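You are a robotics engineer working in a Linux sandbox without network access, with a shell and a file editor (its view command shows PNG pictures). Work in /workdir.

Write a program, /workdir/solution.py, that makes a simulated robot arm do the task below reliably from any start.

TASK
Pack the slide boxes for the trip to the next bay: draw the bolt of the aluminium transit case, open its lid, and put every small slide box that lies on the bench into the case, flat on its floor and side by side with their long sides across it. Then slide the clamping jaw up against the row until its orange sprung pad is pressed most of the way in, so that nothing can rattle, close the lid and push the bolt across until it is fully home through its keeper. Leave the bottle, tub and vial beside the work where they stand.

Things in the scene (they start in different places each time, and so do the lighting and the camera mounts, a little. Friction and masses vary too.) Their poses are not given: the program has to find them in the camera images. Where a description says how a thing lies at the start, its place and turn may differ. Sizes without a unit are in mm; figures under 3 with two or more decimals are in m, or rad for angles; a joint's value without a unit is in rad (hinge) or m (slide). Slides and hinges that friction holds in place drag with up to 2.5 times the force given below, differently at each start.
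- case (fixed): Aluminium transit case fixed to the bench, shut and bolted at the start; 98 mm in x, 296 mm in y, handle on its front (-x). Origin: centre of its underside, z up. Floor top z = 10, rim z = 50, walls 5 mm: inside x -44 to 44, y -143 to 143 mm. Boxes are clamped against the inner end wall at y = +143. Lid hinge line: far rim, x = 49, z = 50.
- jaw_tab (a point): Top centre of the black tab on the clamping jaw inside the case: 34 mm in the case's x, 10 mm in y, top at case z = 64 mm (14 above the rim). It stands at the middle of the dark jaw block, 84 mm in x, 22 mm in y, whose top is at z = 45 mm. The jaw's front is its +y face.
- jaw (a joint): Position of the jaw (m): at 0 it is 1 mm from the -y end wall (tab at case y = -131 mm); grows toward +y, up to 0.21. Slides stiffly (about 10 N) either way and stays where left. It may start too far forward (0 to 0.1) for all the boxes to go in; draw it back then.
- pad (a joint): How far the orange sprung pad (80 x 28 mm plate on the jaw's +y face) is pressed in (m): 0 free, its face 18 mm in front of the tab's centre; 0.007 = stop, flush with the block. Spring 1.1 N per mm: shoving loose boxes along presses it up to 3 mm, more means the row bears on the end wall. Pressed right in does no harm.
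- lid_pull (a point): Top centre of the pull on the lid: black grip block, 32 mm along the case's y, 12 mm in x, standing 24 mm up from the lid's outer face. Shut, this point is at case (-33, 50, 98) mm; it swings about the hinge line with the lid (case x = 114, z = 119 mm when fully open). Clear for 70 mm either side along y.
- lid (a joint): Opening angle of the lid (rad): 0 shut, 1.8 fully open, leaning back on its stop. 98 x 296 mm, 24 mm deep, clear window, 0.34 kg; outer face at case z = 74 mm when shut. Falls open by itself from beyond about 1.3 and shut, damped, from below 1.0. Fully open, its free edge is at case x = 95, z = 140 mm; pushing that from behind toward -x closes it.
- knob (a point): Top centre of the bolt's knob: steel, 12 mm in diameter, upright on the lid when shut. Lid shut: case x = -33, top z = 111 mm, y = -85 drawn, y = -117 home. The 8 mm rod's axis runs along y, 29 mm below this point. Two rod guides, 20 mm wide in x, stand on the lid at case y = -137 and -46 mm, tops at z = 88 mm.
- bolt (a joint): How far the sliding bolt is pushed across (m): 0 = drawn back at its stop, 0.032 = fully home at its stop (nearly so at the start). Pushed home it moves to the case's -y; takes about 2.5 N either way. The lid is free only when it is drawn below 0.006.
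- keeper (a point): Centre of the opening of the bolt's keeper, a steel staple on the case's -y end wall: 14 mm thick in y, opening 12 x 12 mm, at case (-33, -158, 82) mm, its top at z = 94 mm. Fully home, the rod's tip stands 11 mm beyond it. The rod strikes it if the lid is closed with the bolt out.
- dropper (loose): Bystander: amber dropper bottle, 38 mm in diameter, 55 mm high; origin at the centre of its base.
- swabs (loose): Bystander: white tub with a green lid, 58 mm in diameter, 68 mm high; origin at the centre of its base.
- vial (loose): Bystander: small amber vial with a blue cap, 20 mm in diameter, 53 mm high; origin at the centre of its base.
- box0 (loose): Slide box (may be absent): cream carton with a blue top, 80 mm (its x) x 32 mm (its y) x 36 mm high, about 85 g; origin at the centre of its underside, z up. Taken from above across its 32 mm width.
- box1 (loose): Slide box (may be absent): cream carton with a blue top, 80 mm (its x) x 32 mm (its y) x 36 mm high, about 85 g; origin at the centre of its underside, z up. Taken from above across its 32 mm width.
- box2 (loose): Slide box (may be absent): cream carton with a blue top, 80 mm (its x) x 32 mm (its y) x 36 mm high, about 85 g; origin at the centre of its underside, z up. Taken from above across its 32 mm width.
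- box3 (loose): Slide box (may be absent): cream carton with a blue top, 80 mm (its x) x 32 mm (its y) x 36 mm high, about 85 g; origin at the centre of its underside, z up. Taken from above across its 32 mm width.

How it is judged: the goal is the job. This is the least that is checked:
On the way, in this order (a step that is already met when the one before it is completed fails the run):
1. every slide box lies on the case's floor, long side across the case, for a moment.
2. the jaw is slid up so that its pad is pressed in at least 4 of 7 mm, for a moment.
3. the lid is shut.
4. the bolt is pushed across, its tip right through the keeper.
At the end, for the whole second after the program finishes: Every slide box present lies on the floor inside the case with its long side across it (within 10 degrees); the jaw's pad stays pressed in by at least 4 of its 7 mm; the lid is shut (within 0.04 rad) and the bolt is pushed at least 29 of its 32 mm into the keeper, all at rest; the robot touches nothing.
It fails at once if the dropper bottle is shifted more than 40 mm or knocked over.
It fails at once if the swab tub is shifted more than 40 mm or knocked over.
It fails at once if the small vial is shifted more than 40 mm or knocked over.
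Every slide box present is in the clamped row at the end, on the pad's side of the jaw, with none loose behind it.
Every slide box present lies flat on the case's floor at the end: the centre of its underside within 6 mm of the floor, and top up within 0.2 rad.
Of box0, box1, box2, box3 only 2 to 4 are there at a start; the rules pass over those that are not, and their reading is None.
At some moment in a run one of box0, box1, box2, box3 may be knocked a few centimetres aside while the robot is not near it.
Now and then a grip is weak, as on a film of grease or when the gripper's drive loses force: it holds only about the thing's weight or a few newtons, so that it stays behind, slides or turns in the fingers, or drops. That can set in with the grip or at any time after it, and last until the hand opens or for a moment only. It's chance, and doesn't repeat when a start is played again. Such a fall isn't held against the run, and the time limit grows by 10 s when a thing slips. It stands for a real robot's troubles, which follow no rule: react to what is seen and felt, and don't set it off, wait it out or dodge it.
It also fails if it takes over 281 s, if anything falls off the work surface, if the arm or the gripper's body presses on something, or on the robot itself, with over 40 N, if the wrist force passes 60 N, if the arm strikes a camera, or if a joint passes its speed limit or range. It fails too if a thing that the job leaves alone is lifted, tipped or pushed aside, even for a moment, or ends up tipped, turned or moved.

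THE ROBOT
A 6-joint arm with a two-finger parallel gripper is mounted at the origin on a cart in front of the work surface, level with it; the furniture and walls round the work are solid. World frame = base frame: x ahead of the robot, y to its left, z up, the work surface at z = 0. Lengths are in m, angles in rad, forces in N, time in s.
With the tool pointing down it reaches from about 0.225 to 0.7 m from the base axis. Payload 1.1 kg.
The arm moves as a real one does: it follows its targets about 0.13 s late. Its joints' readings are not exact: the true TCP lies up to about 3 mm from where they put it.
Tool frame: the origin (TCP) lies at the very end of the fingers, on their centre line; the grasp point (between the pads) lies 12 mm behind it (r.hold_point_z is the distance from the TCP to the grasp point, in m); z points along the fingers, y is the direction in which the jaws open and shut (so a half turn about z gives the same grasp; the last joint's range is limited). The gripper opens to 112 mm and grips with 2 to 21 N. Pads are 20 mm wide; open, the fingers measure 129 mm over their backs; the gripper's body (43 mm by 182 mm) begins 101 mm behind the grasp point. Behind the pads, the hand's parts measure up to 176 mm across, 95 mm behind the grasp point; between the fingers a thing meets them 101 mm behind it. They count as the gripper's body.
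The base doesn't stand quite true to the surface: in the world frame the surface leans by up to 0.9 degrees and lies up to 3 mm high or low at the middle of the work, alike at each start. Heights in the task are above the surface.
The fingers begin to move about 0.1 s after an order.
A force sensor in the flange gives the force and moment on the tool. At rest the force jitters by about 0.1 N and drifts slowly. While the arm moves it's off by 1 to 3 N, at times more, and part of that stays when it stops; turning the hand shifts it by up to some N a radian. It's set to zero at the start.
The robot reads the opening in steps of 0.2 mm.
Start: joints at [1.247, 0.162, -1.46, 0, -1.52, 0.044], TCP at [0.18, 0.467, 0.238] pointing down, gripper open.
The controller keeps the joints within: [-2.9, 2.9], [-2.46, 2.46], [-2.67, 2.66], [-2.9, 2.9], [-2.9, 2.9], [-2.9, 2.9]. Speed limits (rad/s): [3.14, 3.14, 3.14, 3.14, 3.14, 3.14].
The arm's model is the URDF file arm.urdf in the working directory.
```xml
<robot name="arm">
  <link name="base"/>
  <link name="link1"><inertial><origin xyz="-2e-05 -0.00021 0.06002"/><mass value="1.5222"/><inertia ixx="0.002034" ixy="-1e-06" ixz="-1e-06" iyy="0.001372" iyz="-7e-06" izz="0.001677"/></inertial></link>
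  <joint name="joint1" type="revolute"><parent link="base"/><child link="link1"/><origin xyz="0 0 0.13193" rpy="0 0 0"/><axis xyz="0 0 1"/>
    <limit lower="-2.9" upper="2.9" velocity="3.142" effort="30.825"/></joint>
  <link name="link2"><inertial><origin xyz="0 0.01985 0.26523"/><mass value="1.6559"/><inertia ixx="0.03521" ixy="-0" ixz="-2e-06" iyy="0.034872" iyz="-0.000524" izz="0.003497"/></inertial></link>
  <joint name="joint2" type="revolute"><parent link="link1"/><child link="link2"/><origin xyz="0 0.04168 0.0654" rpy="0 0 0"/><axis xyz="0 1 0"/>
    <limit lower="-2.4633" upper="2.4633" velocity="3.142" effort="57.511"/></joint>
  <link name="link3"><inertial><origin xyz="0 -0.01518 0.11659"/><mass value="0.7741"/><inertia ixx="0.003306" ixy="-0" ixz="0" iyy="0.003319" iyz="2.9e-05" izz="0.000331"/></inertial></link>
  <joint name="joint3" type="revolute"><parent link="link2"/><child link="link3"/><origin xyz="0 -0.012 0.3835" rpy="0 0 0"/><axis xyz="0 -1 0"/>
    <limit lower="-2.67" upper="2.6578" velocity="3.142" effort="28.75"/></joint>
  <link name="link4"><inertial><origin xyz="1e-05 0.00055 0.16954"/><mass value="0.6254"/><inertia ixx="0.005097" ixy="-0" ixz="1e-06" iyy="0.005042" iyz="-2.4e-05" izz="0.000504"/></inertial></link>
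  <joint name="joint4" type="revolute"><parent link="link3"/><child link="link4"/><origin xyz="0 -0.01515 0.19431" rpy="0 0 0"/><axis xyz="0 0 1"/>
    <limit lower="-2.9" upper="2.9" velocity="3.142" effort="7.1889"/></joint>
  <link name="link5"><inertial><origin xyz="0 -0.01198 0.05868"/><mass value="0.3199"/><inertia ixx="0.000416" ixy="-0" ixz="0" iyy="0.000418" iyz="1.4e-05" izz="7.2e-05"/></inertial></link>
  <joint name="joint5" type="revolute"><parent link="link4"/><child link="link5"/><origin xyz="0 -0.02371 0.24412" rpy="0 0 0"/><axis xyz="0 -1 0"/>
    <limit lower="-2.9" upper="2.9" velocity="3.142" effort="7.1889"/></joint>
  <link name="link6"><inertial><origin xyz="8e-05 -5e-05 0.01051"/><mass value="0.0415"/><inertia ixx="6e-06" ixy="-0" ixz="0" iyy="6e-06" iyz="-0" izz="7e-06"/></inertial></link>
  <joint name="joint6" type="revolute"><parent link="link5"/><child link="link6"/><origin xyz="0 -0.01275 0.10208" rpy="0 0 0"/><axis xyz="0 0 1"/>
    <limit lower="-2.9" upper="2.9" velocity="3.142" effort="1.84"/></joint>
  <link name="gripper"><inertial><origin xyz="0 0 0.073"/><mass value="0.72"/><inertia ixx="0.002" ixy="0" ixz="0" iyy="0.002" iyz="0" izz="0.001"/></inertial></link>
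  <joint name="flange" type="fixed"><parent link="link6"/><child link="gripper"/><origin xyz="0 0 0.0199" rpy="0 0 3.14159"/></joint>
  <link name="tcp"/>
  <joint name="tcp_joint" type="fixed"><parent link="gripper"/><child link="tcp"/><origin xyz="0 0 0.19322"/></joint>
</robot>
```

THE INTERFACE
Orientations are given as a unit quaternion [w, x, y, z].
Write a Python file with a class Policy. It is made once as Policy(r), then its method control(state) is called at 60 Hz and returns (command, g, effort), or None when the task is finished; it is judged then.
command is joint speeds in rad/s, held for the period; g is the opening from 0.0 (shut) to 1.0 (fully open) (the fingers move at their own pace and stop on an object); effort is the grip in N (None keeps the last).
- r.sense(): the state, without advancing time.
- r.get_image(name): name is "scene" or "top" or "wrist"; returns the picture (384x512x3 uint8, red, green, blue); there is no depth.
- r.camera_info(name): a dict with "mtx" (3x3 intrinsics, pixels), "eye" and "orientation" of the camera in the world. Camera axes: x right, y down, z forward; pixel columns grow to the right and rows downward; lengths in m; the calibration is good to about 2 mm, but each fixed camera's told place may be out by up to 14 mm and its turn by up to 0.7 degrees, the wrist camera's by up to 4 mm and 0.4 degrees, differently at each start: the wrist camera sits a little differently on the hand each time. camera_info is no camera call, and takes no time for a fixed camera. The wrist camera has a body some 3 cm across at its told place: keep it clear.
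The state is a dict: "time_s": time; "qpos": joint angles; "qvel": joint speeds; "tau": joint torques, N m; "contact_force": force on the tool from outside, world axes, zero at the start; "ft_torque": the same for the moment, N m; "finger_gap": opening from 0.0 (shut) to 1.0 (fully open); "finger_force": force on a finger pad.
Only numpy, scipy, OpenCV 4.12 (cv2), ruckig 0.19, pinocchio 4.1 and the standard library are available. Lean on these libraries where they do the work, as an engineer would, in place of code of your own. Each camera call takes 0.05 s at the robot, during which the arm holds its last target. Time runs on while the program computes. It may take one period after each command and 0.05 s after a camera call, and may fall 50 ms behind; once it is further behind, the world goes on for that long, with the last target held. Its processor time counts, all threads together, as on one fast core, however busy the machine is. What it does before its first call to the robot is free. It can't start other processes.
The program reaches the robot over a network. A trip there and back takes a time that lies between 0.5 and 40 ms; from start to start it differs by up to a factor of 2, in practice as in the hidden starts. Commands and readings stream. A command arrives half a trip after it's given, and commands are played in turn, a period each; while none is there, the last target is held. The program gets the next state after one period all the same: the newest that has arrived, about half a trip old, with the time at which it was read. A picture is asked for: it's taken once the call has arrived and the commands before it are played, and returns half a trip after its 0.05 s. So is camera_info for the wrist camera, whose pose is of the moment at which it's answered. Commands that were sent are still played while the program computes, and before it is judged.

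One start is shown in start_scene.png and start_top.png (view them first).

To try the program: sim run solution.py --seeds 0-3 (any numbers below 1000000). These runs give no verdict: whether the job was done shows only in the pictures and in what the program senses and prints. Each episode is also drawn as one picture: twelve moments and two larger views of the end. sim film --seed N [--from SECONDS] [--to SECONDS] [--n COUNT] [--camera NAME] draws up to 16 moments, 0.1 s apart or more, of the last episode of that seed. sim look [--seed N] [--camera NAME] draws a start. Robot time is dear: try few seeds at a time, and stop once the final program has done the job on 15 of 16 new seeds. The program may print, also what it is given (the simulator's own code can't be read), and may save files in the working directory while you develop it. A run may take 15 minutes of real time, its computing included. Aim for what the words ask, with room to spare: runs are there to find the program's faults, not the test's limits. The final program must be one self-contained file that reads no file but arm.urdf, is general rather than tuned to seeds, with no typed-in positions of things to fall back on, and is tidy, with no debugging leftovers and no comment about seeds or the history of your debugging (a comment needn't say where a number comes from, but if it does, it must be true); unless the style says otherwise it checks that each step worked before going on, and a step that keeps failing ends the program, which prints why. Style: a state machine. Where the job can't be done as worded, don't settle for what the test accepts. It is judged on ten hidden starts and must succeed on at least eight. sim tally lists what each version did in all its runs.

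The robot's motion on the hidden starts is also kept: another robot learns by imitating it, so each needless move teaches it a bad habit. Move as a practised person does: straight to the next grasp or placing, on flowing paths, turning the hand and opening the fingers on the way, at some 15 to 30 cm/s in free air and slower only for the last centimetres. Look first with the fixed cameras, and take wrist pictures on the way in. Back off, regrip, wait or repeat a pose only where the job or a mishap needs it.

View /workdir/start_scene.png

View /workdir/start_top.png

```bash
cd /workdir; ls -la; sim --help; sim run --help; sim look --help; sim film --help; nproc; python3 --version; cat arm.urdf | head -50
```

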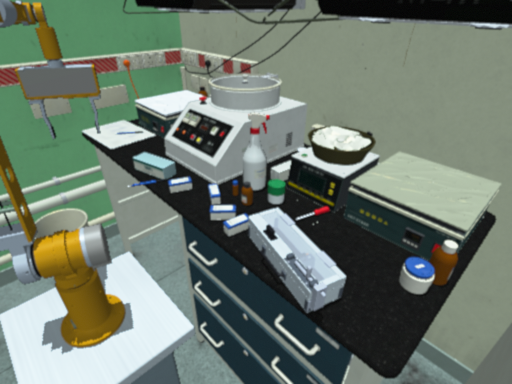

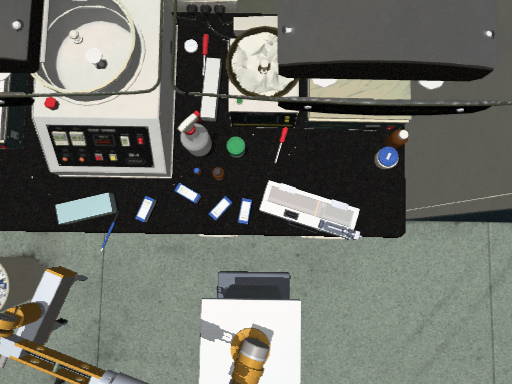

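```text
total 604
drwxr-xr-x  3 agent agent   4096 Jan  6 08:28 .
drwxr-xr-x 23 root  root    4096 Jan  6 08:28 ..
-rw-r--r--  1 agent agent   3012 Jan  1  1970 arm.urdf
drwxr-xr-x  2 agent agent   4096 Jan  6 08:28 pics
-rw-r--r--  1 agent agent 267896 Jan  1  1970 start_scene.png
-rw-r--r--  1 agent agent 330928 Jan  1  1970 start_top.png
usage: sim [-h] {run,look,film,tally} ...

positional arguments:
  {run,look,film,tally}

options:
  -h, --help            show this help message and exit
usage: sim run [-h] [--seeds SEEDS] [--film] program

positional arguments:
  program

options:
  -h, --help     show this help message and exit
  --seeds SEEDS
  --film
usage: sim look [-h] [--seed SEED] [--camera CAMERA]

options:
  -h, --help       show this help message and exit
  --seed SEED
  --camera CAMERA
usage: sim film [-h] [--seed SEED] [--from START] [--to STOP] [--n N]
                [--camera CAMERA]

options:
  -h, --help       show this help message and exit
  --seed SEED
  --from START
  --to STOP
  --n N
  --camera CAMERA
4
Python 3.13.15
<robot name="arm">
  <link name="base"/>
  <link name="link1"><inertial><origin xyz="-2e-05 -0.00021 0.06002"/><mass value="1.5222"/><inertia ixx="0.002034" ixy="-1e-06" ixz="-1e-06" iyy="0.001372" iyz="-7e-06" izz="0.001677"/></inertial></link>
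  <joint name="joint1" type="revolute"><parent link="base"/><child link="link1"/><origin xyz="0 0 0.13193" rpy="0 0 0"/><axis xyz="0 0 1"/>
    <limit lower="-2.9" upper="2.9" velocity="3.142" effort="30.825"/></joint>
  <link name="link2"><inertial><origin xyz="0 0.01985 0.26523"/><mass value="1.6559"/><inertia ixx="0.03521" ixy="-0" ixz="-2e-06" iyy="0.034872" iyz="-0.000524" izz="0.003497"/></inertial></link>
  <joint name="joint2" type="revolute"><parent link="link1"/><child link="link2"/><origin xyz="0 0.04168 0.0654" rpy="0 0 0"/><axis xyz="0 1 0"/>
    <limit lower="-2.4633" upper="2.4633" velocity="3.142" effort="57.511"/></joint>
  <link name="link3"><inertial><origin xyz="0 -0.01518 0.11659"/><mass value="0.7741"/><inertia ixx="0.003306" ixy="-0" ixz="0" iyy="0.003319" iyz="2.9e-05" izz="0.000331"/></inertial></link>
  <joint name="joint3" type="revolute"><parent link="link2"/><child link="link3"/><origin xyz="0 -0.012 0.3835" rpy="0 0 0"/><axis xyz="0 -1 0"/>
    <limit lower="-2.67" upper="2.6578" velocity="3.142" effort="28.75"/></joint>
  <link name="link4"><inertial><origin xyz="1e-05 0.00055 0.16954"/><mass value="0.6254"/><inertia ixx="0.005097" ixy="-0" ixz="1e-06" iyy="0.005042" iyz="-2.4e-05" izz="0.000504"/></inertial></link>
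  <joint name="joint4" type="revolute"><parent link="link3"/><child link="link4"/><origin xyz="0 -0.01515 0.19431" rpy="0 0 0"/><axis xyz="0 0 1"/>
    <limit lower="-2.9" upper="2.9" velocity="3.142" effort="7.1889"/></joint>
  <link name="link5"><inertial><origin xyz="0 -0.01198 0.05868"/><mass value="0.3199"/><inertia ixx="0.000416" ixy="-0" ixz="0" iyy="0.000418" iyz="1.4e-05" izz="7.2e-05"/></inertial></link>
  <joint name="joint5" type="revolute"><parent link="link4"/><child link="link5"/><origin xyz="0 -0.02371 0.24412" rpy="0 0 0"/><axis xyz="0 -1 0"/>
    <limit lower="-2.9" upper="2.9" velocity="3.142" effort="7.1889"/></joint>
  <link name="link6"><inertial><origin xyz="8e-05 -5e-05 0.01051"/><mass value="0.0415"/><inertia ixx="6e-06" ixy="-0" ixz="0" iyy="6e-06" iyz="-0" izz="7e-06"/></inertial></link>
  <joint name="joint6" type="revolute"><parent link="link5"/><child link="link6"/><origin xyz="0 -0.01275 0.10208" rpy="0 0 0"/><axis xyz="0 0 1"/>
    <limit lower="-2.9" upper="2.9" velocity="3.142" effort="1.84"/></joint>
  <link name="gripper"><inertial><origin xyz="0 0 0.073"/><mass value="0.72"/><inertia ixx="0.002" ixy="0" ixz="0" iyy="0.002" iyz="0" izz="0.001"/></inertial></link>
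  <joint name="flange" type="fixed"><parent link="link6"/><child link="gripper"/><origin xyz="0 0 0.0199" rpy="0 0 3.14159"/></joint>
  <link name="tcp"/>
  <joint name="tcp_joint" type="fixed"><parent link="gripper"/><child link="tcp"/><origin xyz="0 0 0.19322"/></joint>
</robot>
```

```bash
cd /workdir; mkdir -p dev; cat > dev/probe.py <<'E'
import numpy as np, cv2, pickle, os, time
class Policy:
    def __init__(s,r):
        s.r=r
        print([a for a in dir(r) if not a.startswith('_')], r.hold_point_z)
        st=r.sense(); print(st)
        d={'st':st}
        for c in ('scene','top','wrist'):
            d[c]=(r.get_image(c), r.camera_info(c)); print(c,d[c][1])
        n=len([f for f in os.listdir('/workdir/dev') if f.startswith('start')])
        pickle.dump(d,open(f'/workdir/dev/start{int(time.time()*1000)%100000000}.pkl','wb'))
    def control(s,st): return None
E
time sim run dev/probe.py --seeds 0-7; ls dev pics; sim tally
```

```text
seed 0: ran (1.49 s)
  peaks (forces smoothed over 0.04 s; joint_speed as a share of its limit): {'wrist_N': 0.07, 'joint_speed': 0.0}
  printed:
    ['PlanningError', 'camera_info', 'get_image', 'hold_point_z', 'sense'] 0.0115
    {'time_s': 0.0, 'qpos': array([ 1.24441121,  0.16148891, -1.45995622,  0.00292371, -1.5233315 ,
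            0.0437311 ]), 'qvel': array([-0.00229988, -0.00091593, -0.00233793, -0.00186949, -0.00243454,
            0.00193905]), 'tau': array([ 9.18044828e-02, -1.18563530e+01,  9.05655652e+00, -4.38289781e-01,
            5.14840320e-03,  1.83328529e-03]), 'contact_force': array([0., 0., 0.]), 'ft_torque': array([-8.45700342e-05, -1.18992740e-03,  7.19799459e-04]), 'finger_force': 0.0, 'finger_gap': 0.9996594982078852}
    scene {'mtx': array([[303.96484464,   0.        , 252.33880917],
           [  0.        , 303.96484464, 195.24068738],
           [  0.        ,   0.        ,   1.        ]]), 'eye': array([-0.0441498 , -0.53359759,  0.58496357]), 'orientation': array([-0.43479044,  0.80978221, -0.3526013 ,  0.17573381])}
    top {'mtx': array([[430.68782778,   0.        , 261.2979521 ],
           [  0.        , 430.68782778, 188.57921636],
           [  0.        ,   0.        ,   1.        ]]), 'eye': array([0.38006282, 0.02514776, 1.40166559]), 'orientation': array([ 0.02929721, -0.7054185 ,  0.70719062, -0.03752122])}
    wrist {'mtx': array([[419.73038061,   0.        , 266.34079512],
           [  0.        , 419.73038061, 200.75829652],
           [  0.        ,   0.        ,   1.        ]]), 'eye': array([0.18825294, 0.53331844, 0.41084626]), 'orientation': array([ 0.11482302,  0.97625552, -0.18226293, -0.02282679])}
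seed 1: ran (1.48 s)
  peaks (forces smoothed over 0.04 s; joint_speed as a share of its limit): {'wrist_N': 0.07, 'joint_speed': 0.0}
  printed:
    ['PlanningError', 'camera_info', 'get_image', 'hold_point_z', 'sense'] 0.0115
    {'time_s': 0.0, 'qpos': array([ 1.24442173,  0.16149856, -1.4599709 ,  0.00291324, -1.52332853,
            0.04375893]), 'qvel': array([-0.00413696,  0.00037909, -0.00194611, -0.00087441,  0.00267749,
            0.00425703]), 'tau': array([ 9.28159750e-02, -1.18624695e+01,  9.05886510e+00, -4.37597082e-01,
            1.03027425e-02,  4.31116462e-03]), 'contact_force': array([0., 0., 0.]), 'ft_torque': array([0.01379194, 0.00919409, 0.00519695]), 'finger_force': 0.0, 'finger_gap': 0.9996594982078852}
    scene {'mtx': array([[303.96484464,   0.        , 252.33880917],
           [  0.        , 303.96484464, 195.24068738],
           [  0.        ,   0.        ,   1.        ]]), 'eye': array([-0.02448768, -0.51292871,  0.57987184]), 'orientation': array([-0.43372756,  0.81238357, -0.34205987,  0.18683784])}
    top {'mtx': array([[430.68782778,   0.        , 261.2979521 ],
           [  0.        , 430.68782778, 188.57921636],
           [  0.        ,   0.        ,   1.        ]]), 'eye': array([0.37000945, 0.01736381, 1.3908505 ]), 'orientation': array([ 0.02108932, -0.70003132,  0.71321498, -0.02890986])}
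    wrist {'mtx': array([[419.73038061,   0.        , 266.34079512],
           [  0.        , 419.73038061, 200.75829652],
           [  0.        ,   0.        ,   1.        ]]), 'eye': array([0.18825097, 0.53331949, 0.41084329]), 'orientation': array([ 0.11482302,  0.97625552, -0.18226293, -0.02282679])}
seed 2: ran (1.47 s)
  peaks (forces smoothed over 0.04 s; joint_speed as a share of its limit): {'wrist_N': 0.07, 'joint_speed': 0.0}
  printed:
    ['PlanningError', 'camera_info', 'get_image', 'hold_point_z', 'sense'] 0.0115
    {'time_s': 0.0, 'qpos': array([ 1.2444359 ,  0.16149892, -1.45996413,  0.00292273, -1.52333997,
            0.04376737]), 'qvel': array([-4.46824602e-03, -1.27954263e-03,  2.01178989e-03,  1.94655186e-04,
            1.39026078e-03, -1.43404384e-05]), 'tau': array([ 9.18212392e-02, -1.18665811e+01,  9.05637424e+00, -4.38382768e-01,
            5.57164361e-03, -3.39240464e-03]), 'contact_force': array([0., 0., 0.]), 'ft_torque': array([-0.00021172,  0.00200367,  0.00151095]), 'finger_force': 0.0, 'finger_gap': 0.9996594982078852}
    scene {'mtx': array([[303.96484464,   0.        , 252.33880917],
           [  0.        , 303.96484464, 195.24068738],
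           [  0.        ,   0.        ,   1.        ]]), 'eye': array([-0.05138195, -0.52744538,  0.58551653]), 'orientation': array([-0.42903811,  0.81571854, -0.34081094,  0.1854116 ])}
    top {'mtx': array([[430.68782778,   0.        , 261.2979521 ],
           [  0.        , 430.68782778, 188.57921636],
           [  0.        ,   0.        ,   1.        ]]), 'eye': array([0.36306863, 0.00640923, 1.42873336]), 'orientation': array([ 0.03233373, -0.69545382,  0.71697638, -0.03526166])}
    wrist {'mtx': array([[419.73038061,   0.        , 266.34079512],
           [  0.        , 419.73038061, 200.75829652],
           [  0.        ,   0.        ,   1.        ]]), 'eye': array([0.18824029, 0.5333251 , 0.41084061]), 'orientation': array([ 0.11482288,  0.97625712, -0.18225358, -0.02283345])}
seed 3: ran (1.47 s)
  peaks (forces smoothed over 0.04 s; joint_speed as a share of its limit): {'wrist_N': 0.07, 'joint_speed': 0.0}
  printed:
    ['PlanningError', 'camera_info', 'get_image', 'hold_point_z', 'sense'] 0.0115
    {'time_s': 0.0, 'qpos': array([ 1.24442569,  0.16149702, -1.45997464,  0.00292153, -1.52331437,
            0.04375338]), 'qvel': array([-0.00490574,  0.00123812,  0.00061316,  0.00072347, -0.00074425,
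            0.00060952]), 'tau': array([ 8.79172908e-02, -1.18734889e+01,  9.05532341e+00, -4.33149769e-01,
            7.77272446e-03, -7.01380317e-04]), 'contact_force': array([0., 0., 0.]), 'ft_torque': array([-0.01085762,  0.0017006 ,  0.00827704]), 'finger_force': 0.0, 'finger_gap': 0.9996594982078852}
    scene {'mtx': array([[303.96484464,   0.        , 252.33880917],
           [  0.        , 303.96484464, 195.24068738],
           [  0.        ,   0.        ,   1.        ]]), 'eye': array([-0.0392546 , -0.51391221,  0.59029085]), 'orientation': array([-0.43042781,  0.8231955 , -0.31840442,  0.18894361])}
    top {'mtx': array([[430.68782778,   0.        , 261.2979521 ],
           [  0.        , 430.68782778, 188.57921636],
           [  0.        ,   0.        ,   1.        ]]), 'eye': array([0.37742822, 0.00641077, 1.4220478 ]), 'orientation': array([ 0.02343514, -0.70238294,  0.71070136, -0.03182092])}
    wrist {'mtx': array([[419.73038061,   0.        , 266.34079512],
           [  0.        , 419.73038061, 200.75829652],
           [  0.        ,   0.        ,   1.        ]]), 'eye': array([0.1882412 , 0.53332361, 0.41084345]), 'orientation': array([ 0.11482288,  0.97625712, -0.18225358, -0.02283345])}
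seed 4: ran (1.48 s)
  peaks (forces smoothed over 0.04 s; joint_speed as a share of its limit): {'wrist_N': 0.07, 'joint_speed': 0.0}
  printed:
    ['PlanningError', 'camera_info', 'get_image', 'hold_point_z', 'sense'] 0.0115
    {'time_s': 0.0, 'qpos': array([ 1.24442421,  0.161499  , -1.4599671 ,  0.00292997, -1.52332633,
            0.04375267]), 'qvel': array([-0.00391866,  0.00053986, -0.0004332 , -0.00194965, -0.00144558,
            0.00257098]), 'tau': array([ 9.10077847e-02, -1.18702001e+01,  9.05530252e+00, -4.36533043e-01,
            1.40021122e-03, -2.58494356e-03]), 'contact_force': array([0., 0., 0.]), 'ft_torque': array([ 0.00192606, -0.00360237,  0.01685732]), 'finger_force': 0.0, 'finger_gap': 0.9996594982078852}
    scene {'mtx': array([[303.96484464,   0.        , 252.33880917],
           [  0.        , 303.96484464, 195.24068738],
           [  0.        ,   0.        ,   1.        ]]), 'eye': array([-0.03373045, -0.5053361 ,  0.60855217]), 'orientation': array([-0.41487759,  0.82145845, -0.34600003,  0.18266523])}
    top {'mtx': array([[430.68782778,   0.        , 261.2979521 ],
           [  0.        , 430.68782778, 188.57921636],
           [  0.        ,   0.        ,   1.        ]]), 'eye': array([0.37388111, 0.01433717, 1.38400598]), 'orientation': array([ 0.02843326, -0.69289829,  0.71935554, -0.04013877])}
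    wrist {'mtx': array([[419.73038061,   0.        , 266.34079512],
           [  0.        , 419.73038061, 200.75829652],
           [  0.        ,   0.        ,   1.        ]]), 'eye': array([0.18823738, 0.53332267, 0.41084215]), 'orientation': array([ 0.11482288,  0.97625712, -0.18225358, -0.02283345])}
seed 5: ran (1.47 s)
  peaks (forces smoothed over 0.04 s; joint_speed as a share of its limit): {'wrist_N': 0.07, 'joint_speed': 0.0}
  printed:
    ['PlanningError', 'camera_info', 'get_image', 'hold_point_z', 'sense'] 0.0115
    {'time_s': 0.0, 'qpos': array([ 1.24442648,  0.16148784, -1.45996984,  0.00290549, -1.52332434,
            0.04373945]), 'qvel': array([-0.00290645,  0.00271448, -0.00097272, -0.00313493,  0.00059932,
            0.00189728]), 'tau': array([ 9.14691611e-02, -1.18787490e+01,  9.05063059e+00, -4.34383181e-01,
            1.48309914e-04,  2.13909104e-03]), 'contact_force': array([0., 0., 0.]), 'ft_torque': array([-0.01622333, -0.00570592, -0.00138408]), 'finger_force': 0.0, 'finger_gap': 0.9996594982078852}
    scene {'mtx': array([[303.96484464,   0.        , 252.33880917],
           [  0.        , 303.96484464, 195.24068738],
           [  0.        ,   0.        ,   1.        ]]), 'eye': array([-0.03341634, -0.50090378,  0.58262419]), 'orientation': array([-0.43985269,  0.80492701, -0.34931488,  0.19131447])}
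    top {'mtx': array([[430.68782778,   0.        , 261.2979521 ],
           [  0.        , 430.68782778, 188.57921636],
           [  0.        ,   0.        ,   1.        ]]), 'eye': array([0.35062078, 0.01341   , 1.41623791]), 'orientation': array([ 0.03212615, -0.69737944,  0.71476271, -0.04176233])}
    wrist {'mtx': array([[419.73038061,   0.        , 266.34079512],
           [  0.        , 419.73038061, 200.75829652],
           [  0.        ,   0.        ,   1.        ]]), 'eye': array([0.18824178, 0.5333246 , 0.41084241]), 'orientation': array([ 0.11482288,  0.97625712, -0.18225358, -0.02283345])}
seed 6: ran (1.48 s)
  peaks (forces smoothed over 0.04 s; joint_speed as a share of its limit): {'wrist_N': 0.07, 'joint_speed': 0.0}
  printed:
    ['PlanningError', 'camera_info', 'get_image', 'hold_point_z', 'sense'] 0.0115
    {'time_s': 0.0, 'qpos': array([ 1.24441027,  0.16148612, -1.45997022,  0.00291702, -1.52334347,
            0.04376555]), 'qvel': array([-0.00506446,  0.00220121,  0.00051814, -0.00215941, -0.00107052,
            0.00276917]), 'tau': array([ 8.95573588e-02, -1.18706924e+01,  9.05606563e+00, -4.32161912e-01,
            1.00356474e-02,  2.05325525e-03]), 'contact_force': array([0., 0., 0.]), 'ft_torque': array([ 0.00200661, -0.01085691,  0.00748624]), 'finger_force': 0.0, 'finger_gap': 0.9996594982078852}
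    scene {'mtx': array([[303.96484464,   0.        , 252.33880917],
           [  0.        , 303.96484464, 195.24068738],
           [  0.        ,   0.        ,   1.        ]]), 'eye': array([-0.02468433, -0.49873555,  0.60892919]), 'orientation': array([-0.4297827 ,  0.81314467, -0.34797604,  0.18164594])}
    top {'mtx': array([[430.68782778,   0.        , 261.2979521 ],
           [  0.        , 430.68782778, 188.57921636],
           [  0.        ,   0.        ,   1.        ]]), 'eye': array([ 0.35482323, -0.00324636,  1.42305836]), 'orientation': array([-0.0286265 ,  0.71599386, -0.69657136,  0.0363546 ])}
    wrist {'mtx': array([[419.73038061,   0.        , 266.34079512],
           [  0.        , 419.73038061, 200.75829652],
           [  0.        ,   0.        ,   1.        ]]), 'eye': array([0.18825157, 0.53331967, 0.41084346]), 'orientation': array([ 0.11482302,  0.97625552, -0.18226293, -0.02282679])}
seed 7: ran (1.48 s)
  peaks (forces smoothed over 0.04 s; joint_speed as a share of its limit): {'wrist_N': 0.07, 'joint_speed': 0.0}
  printed:
    ['PlanningError', 'camera_info', 'get_image', 'hold_point_z', 'sense'] 0.0115
    {'time_s': 0.0, 'qpos': array([ 1.24441412,  0.16149936, -1.45997246,  0.00290145, -1.52332625,
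            0.04374285]), 'qvel': array([-4.68767068e-03,  1.11397953e-05,  4.62797352e-04, -5.24597247e-04,
            1.98336764e-03,  4.03449886e-04]), 'tau': array([ 9.08866684e-02, -1.18654335e+01,  9.05228498e+00, -4.27713586e-01,
            1.99759367e-03, -6.51920826e-03]), 'contact_force': array([0., 0., 0.]), 'ft_torque': array([ 0.01279405, -0.00445947, -0.0118128 ]), 'finger_force': 0.0, 'finger_gap': 0.9996594982078852}
    scene {'mtx': array([[303.96484464,   0.        , 252.33880917],
           [  0.        , 303.96484464, 195.24068738],
           [  0.        ,   0.        ,   1.        ]]), 'eye': array([-0.0601721 , -0.5204098 ,  0.57665073]), 'orientation': array([-0.44287996,  0.79825576, -0.35848956,  0.19526986])}
    top {'mtx': array([[430.68782778,   0.        , 261.2979521 ],
           [  0.        , 430.68782778, 188.57921636],
           [  0.        ,   0.        ,   1.        ]]), 'eye': array([0.36932553, 0.02204855, 1.38958983]), 'orientation': array([ 0.01670254, -0.7024842 ,  0.71020753, -0.04292133])}
    wrist {'mtx': array([[419.73038061,   0.        , 266.34079512],
           [  0.        , 419.73038061, 200.75829652],
           [  0.        ,   0.        ,   1.        ]]), 'eye': array([0.18823616, 0.5333242 , 0.41083904]), 'orientation': array([ 0.11482288,  0.97625712, -0.18225358, -0.02283345])}
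8 run
dev:
probe.py
start24293583.pkl
start24293617.pkl
start24293662.pkl
start24293690.pkl
start24297964.pkl
start24298000.pkl
start24298010.pkl
start24298161.pkl

pics:
version 1, dev/probe.py: 8 runs, on seeds 0-7; peak wrist force 0 N, highest fall 0 mm, largest shift of a thing to be left alone 0 mm
The program as it stands hasn't run.

real	0m10.017s
user	0m0.011s
sys	0m0.015s
```

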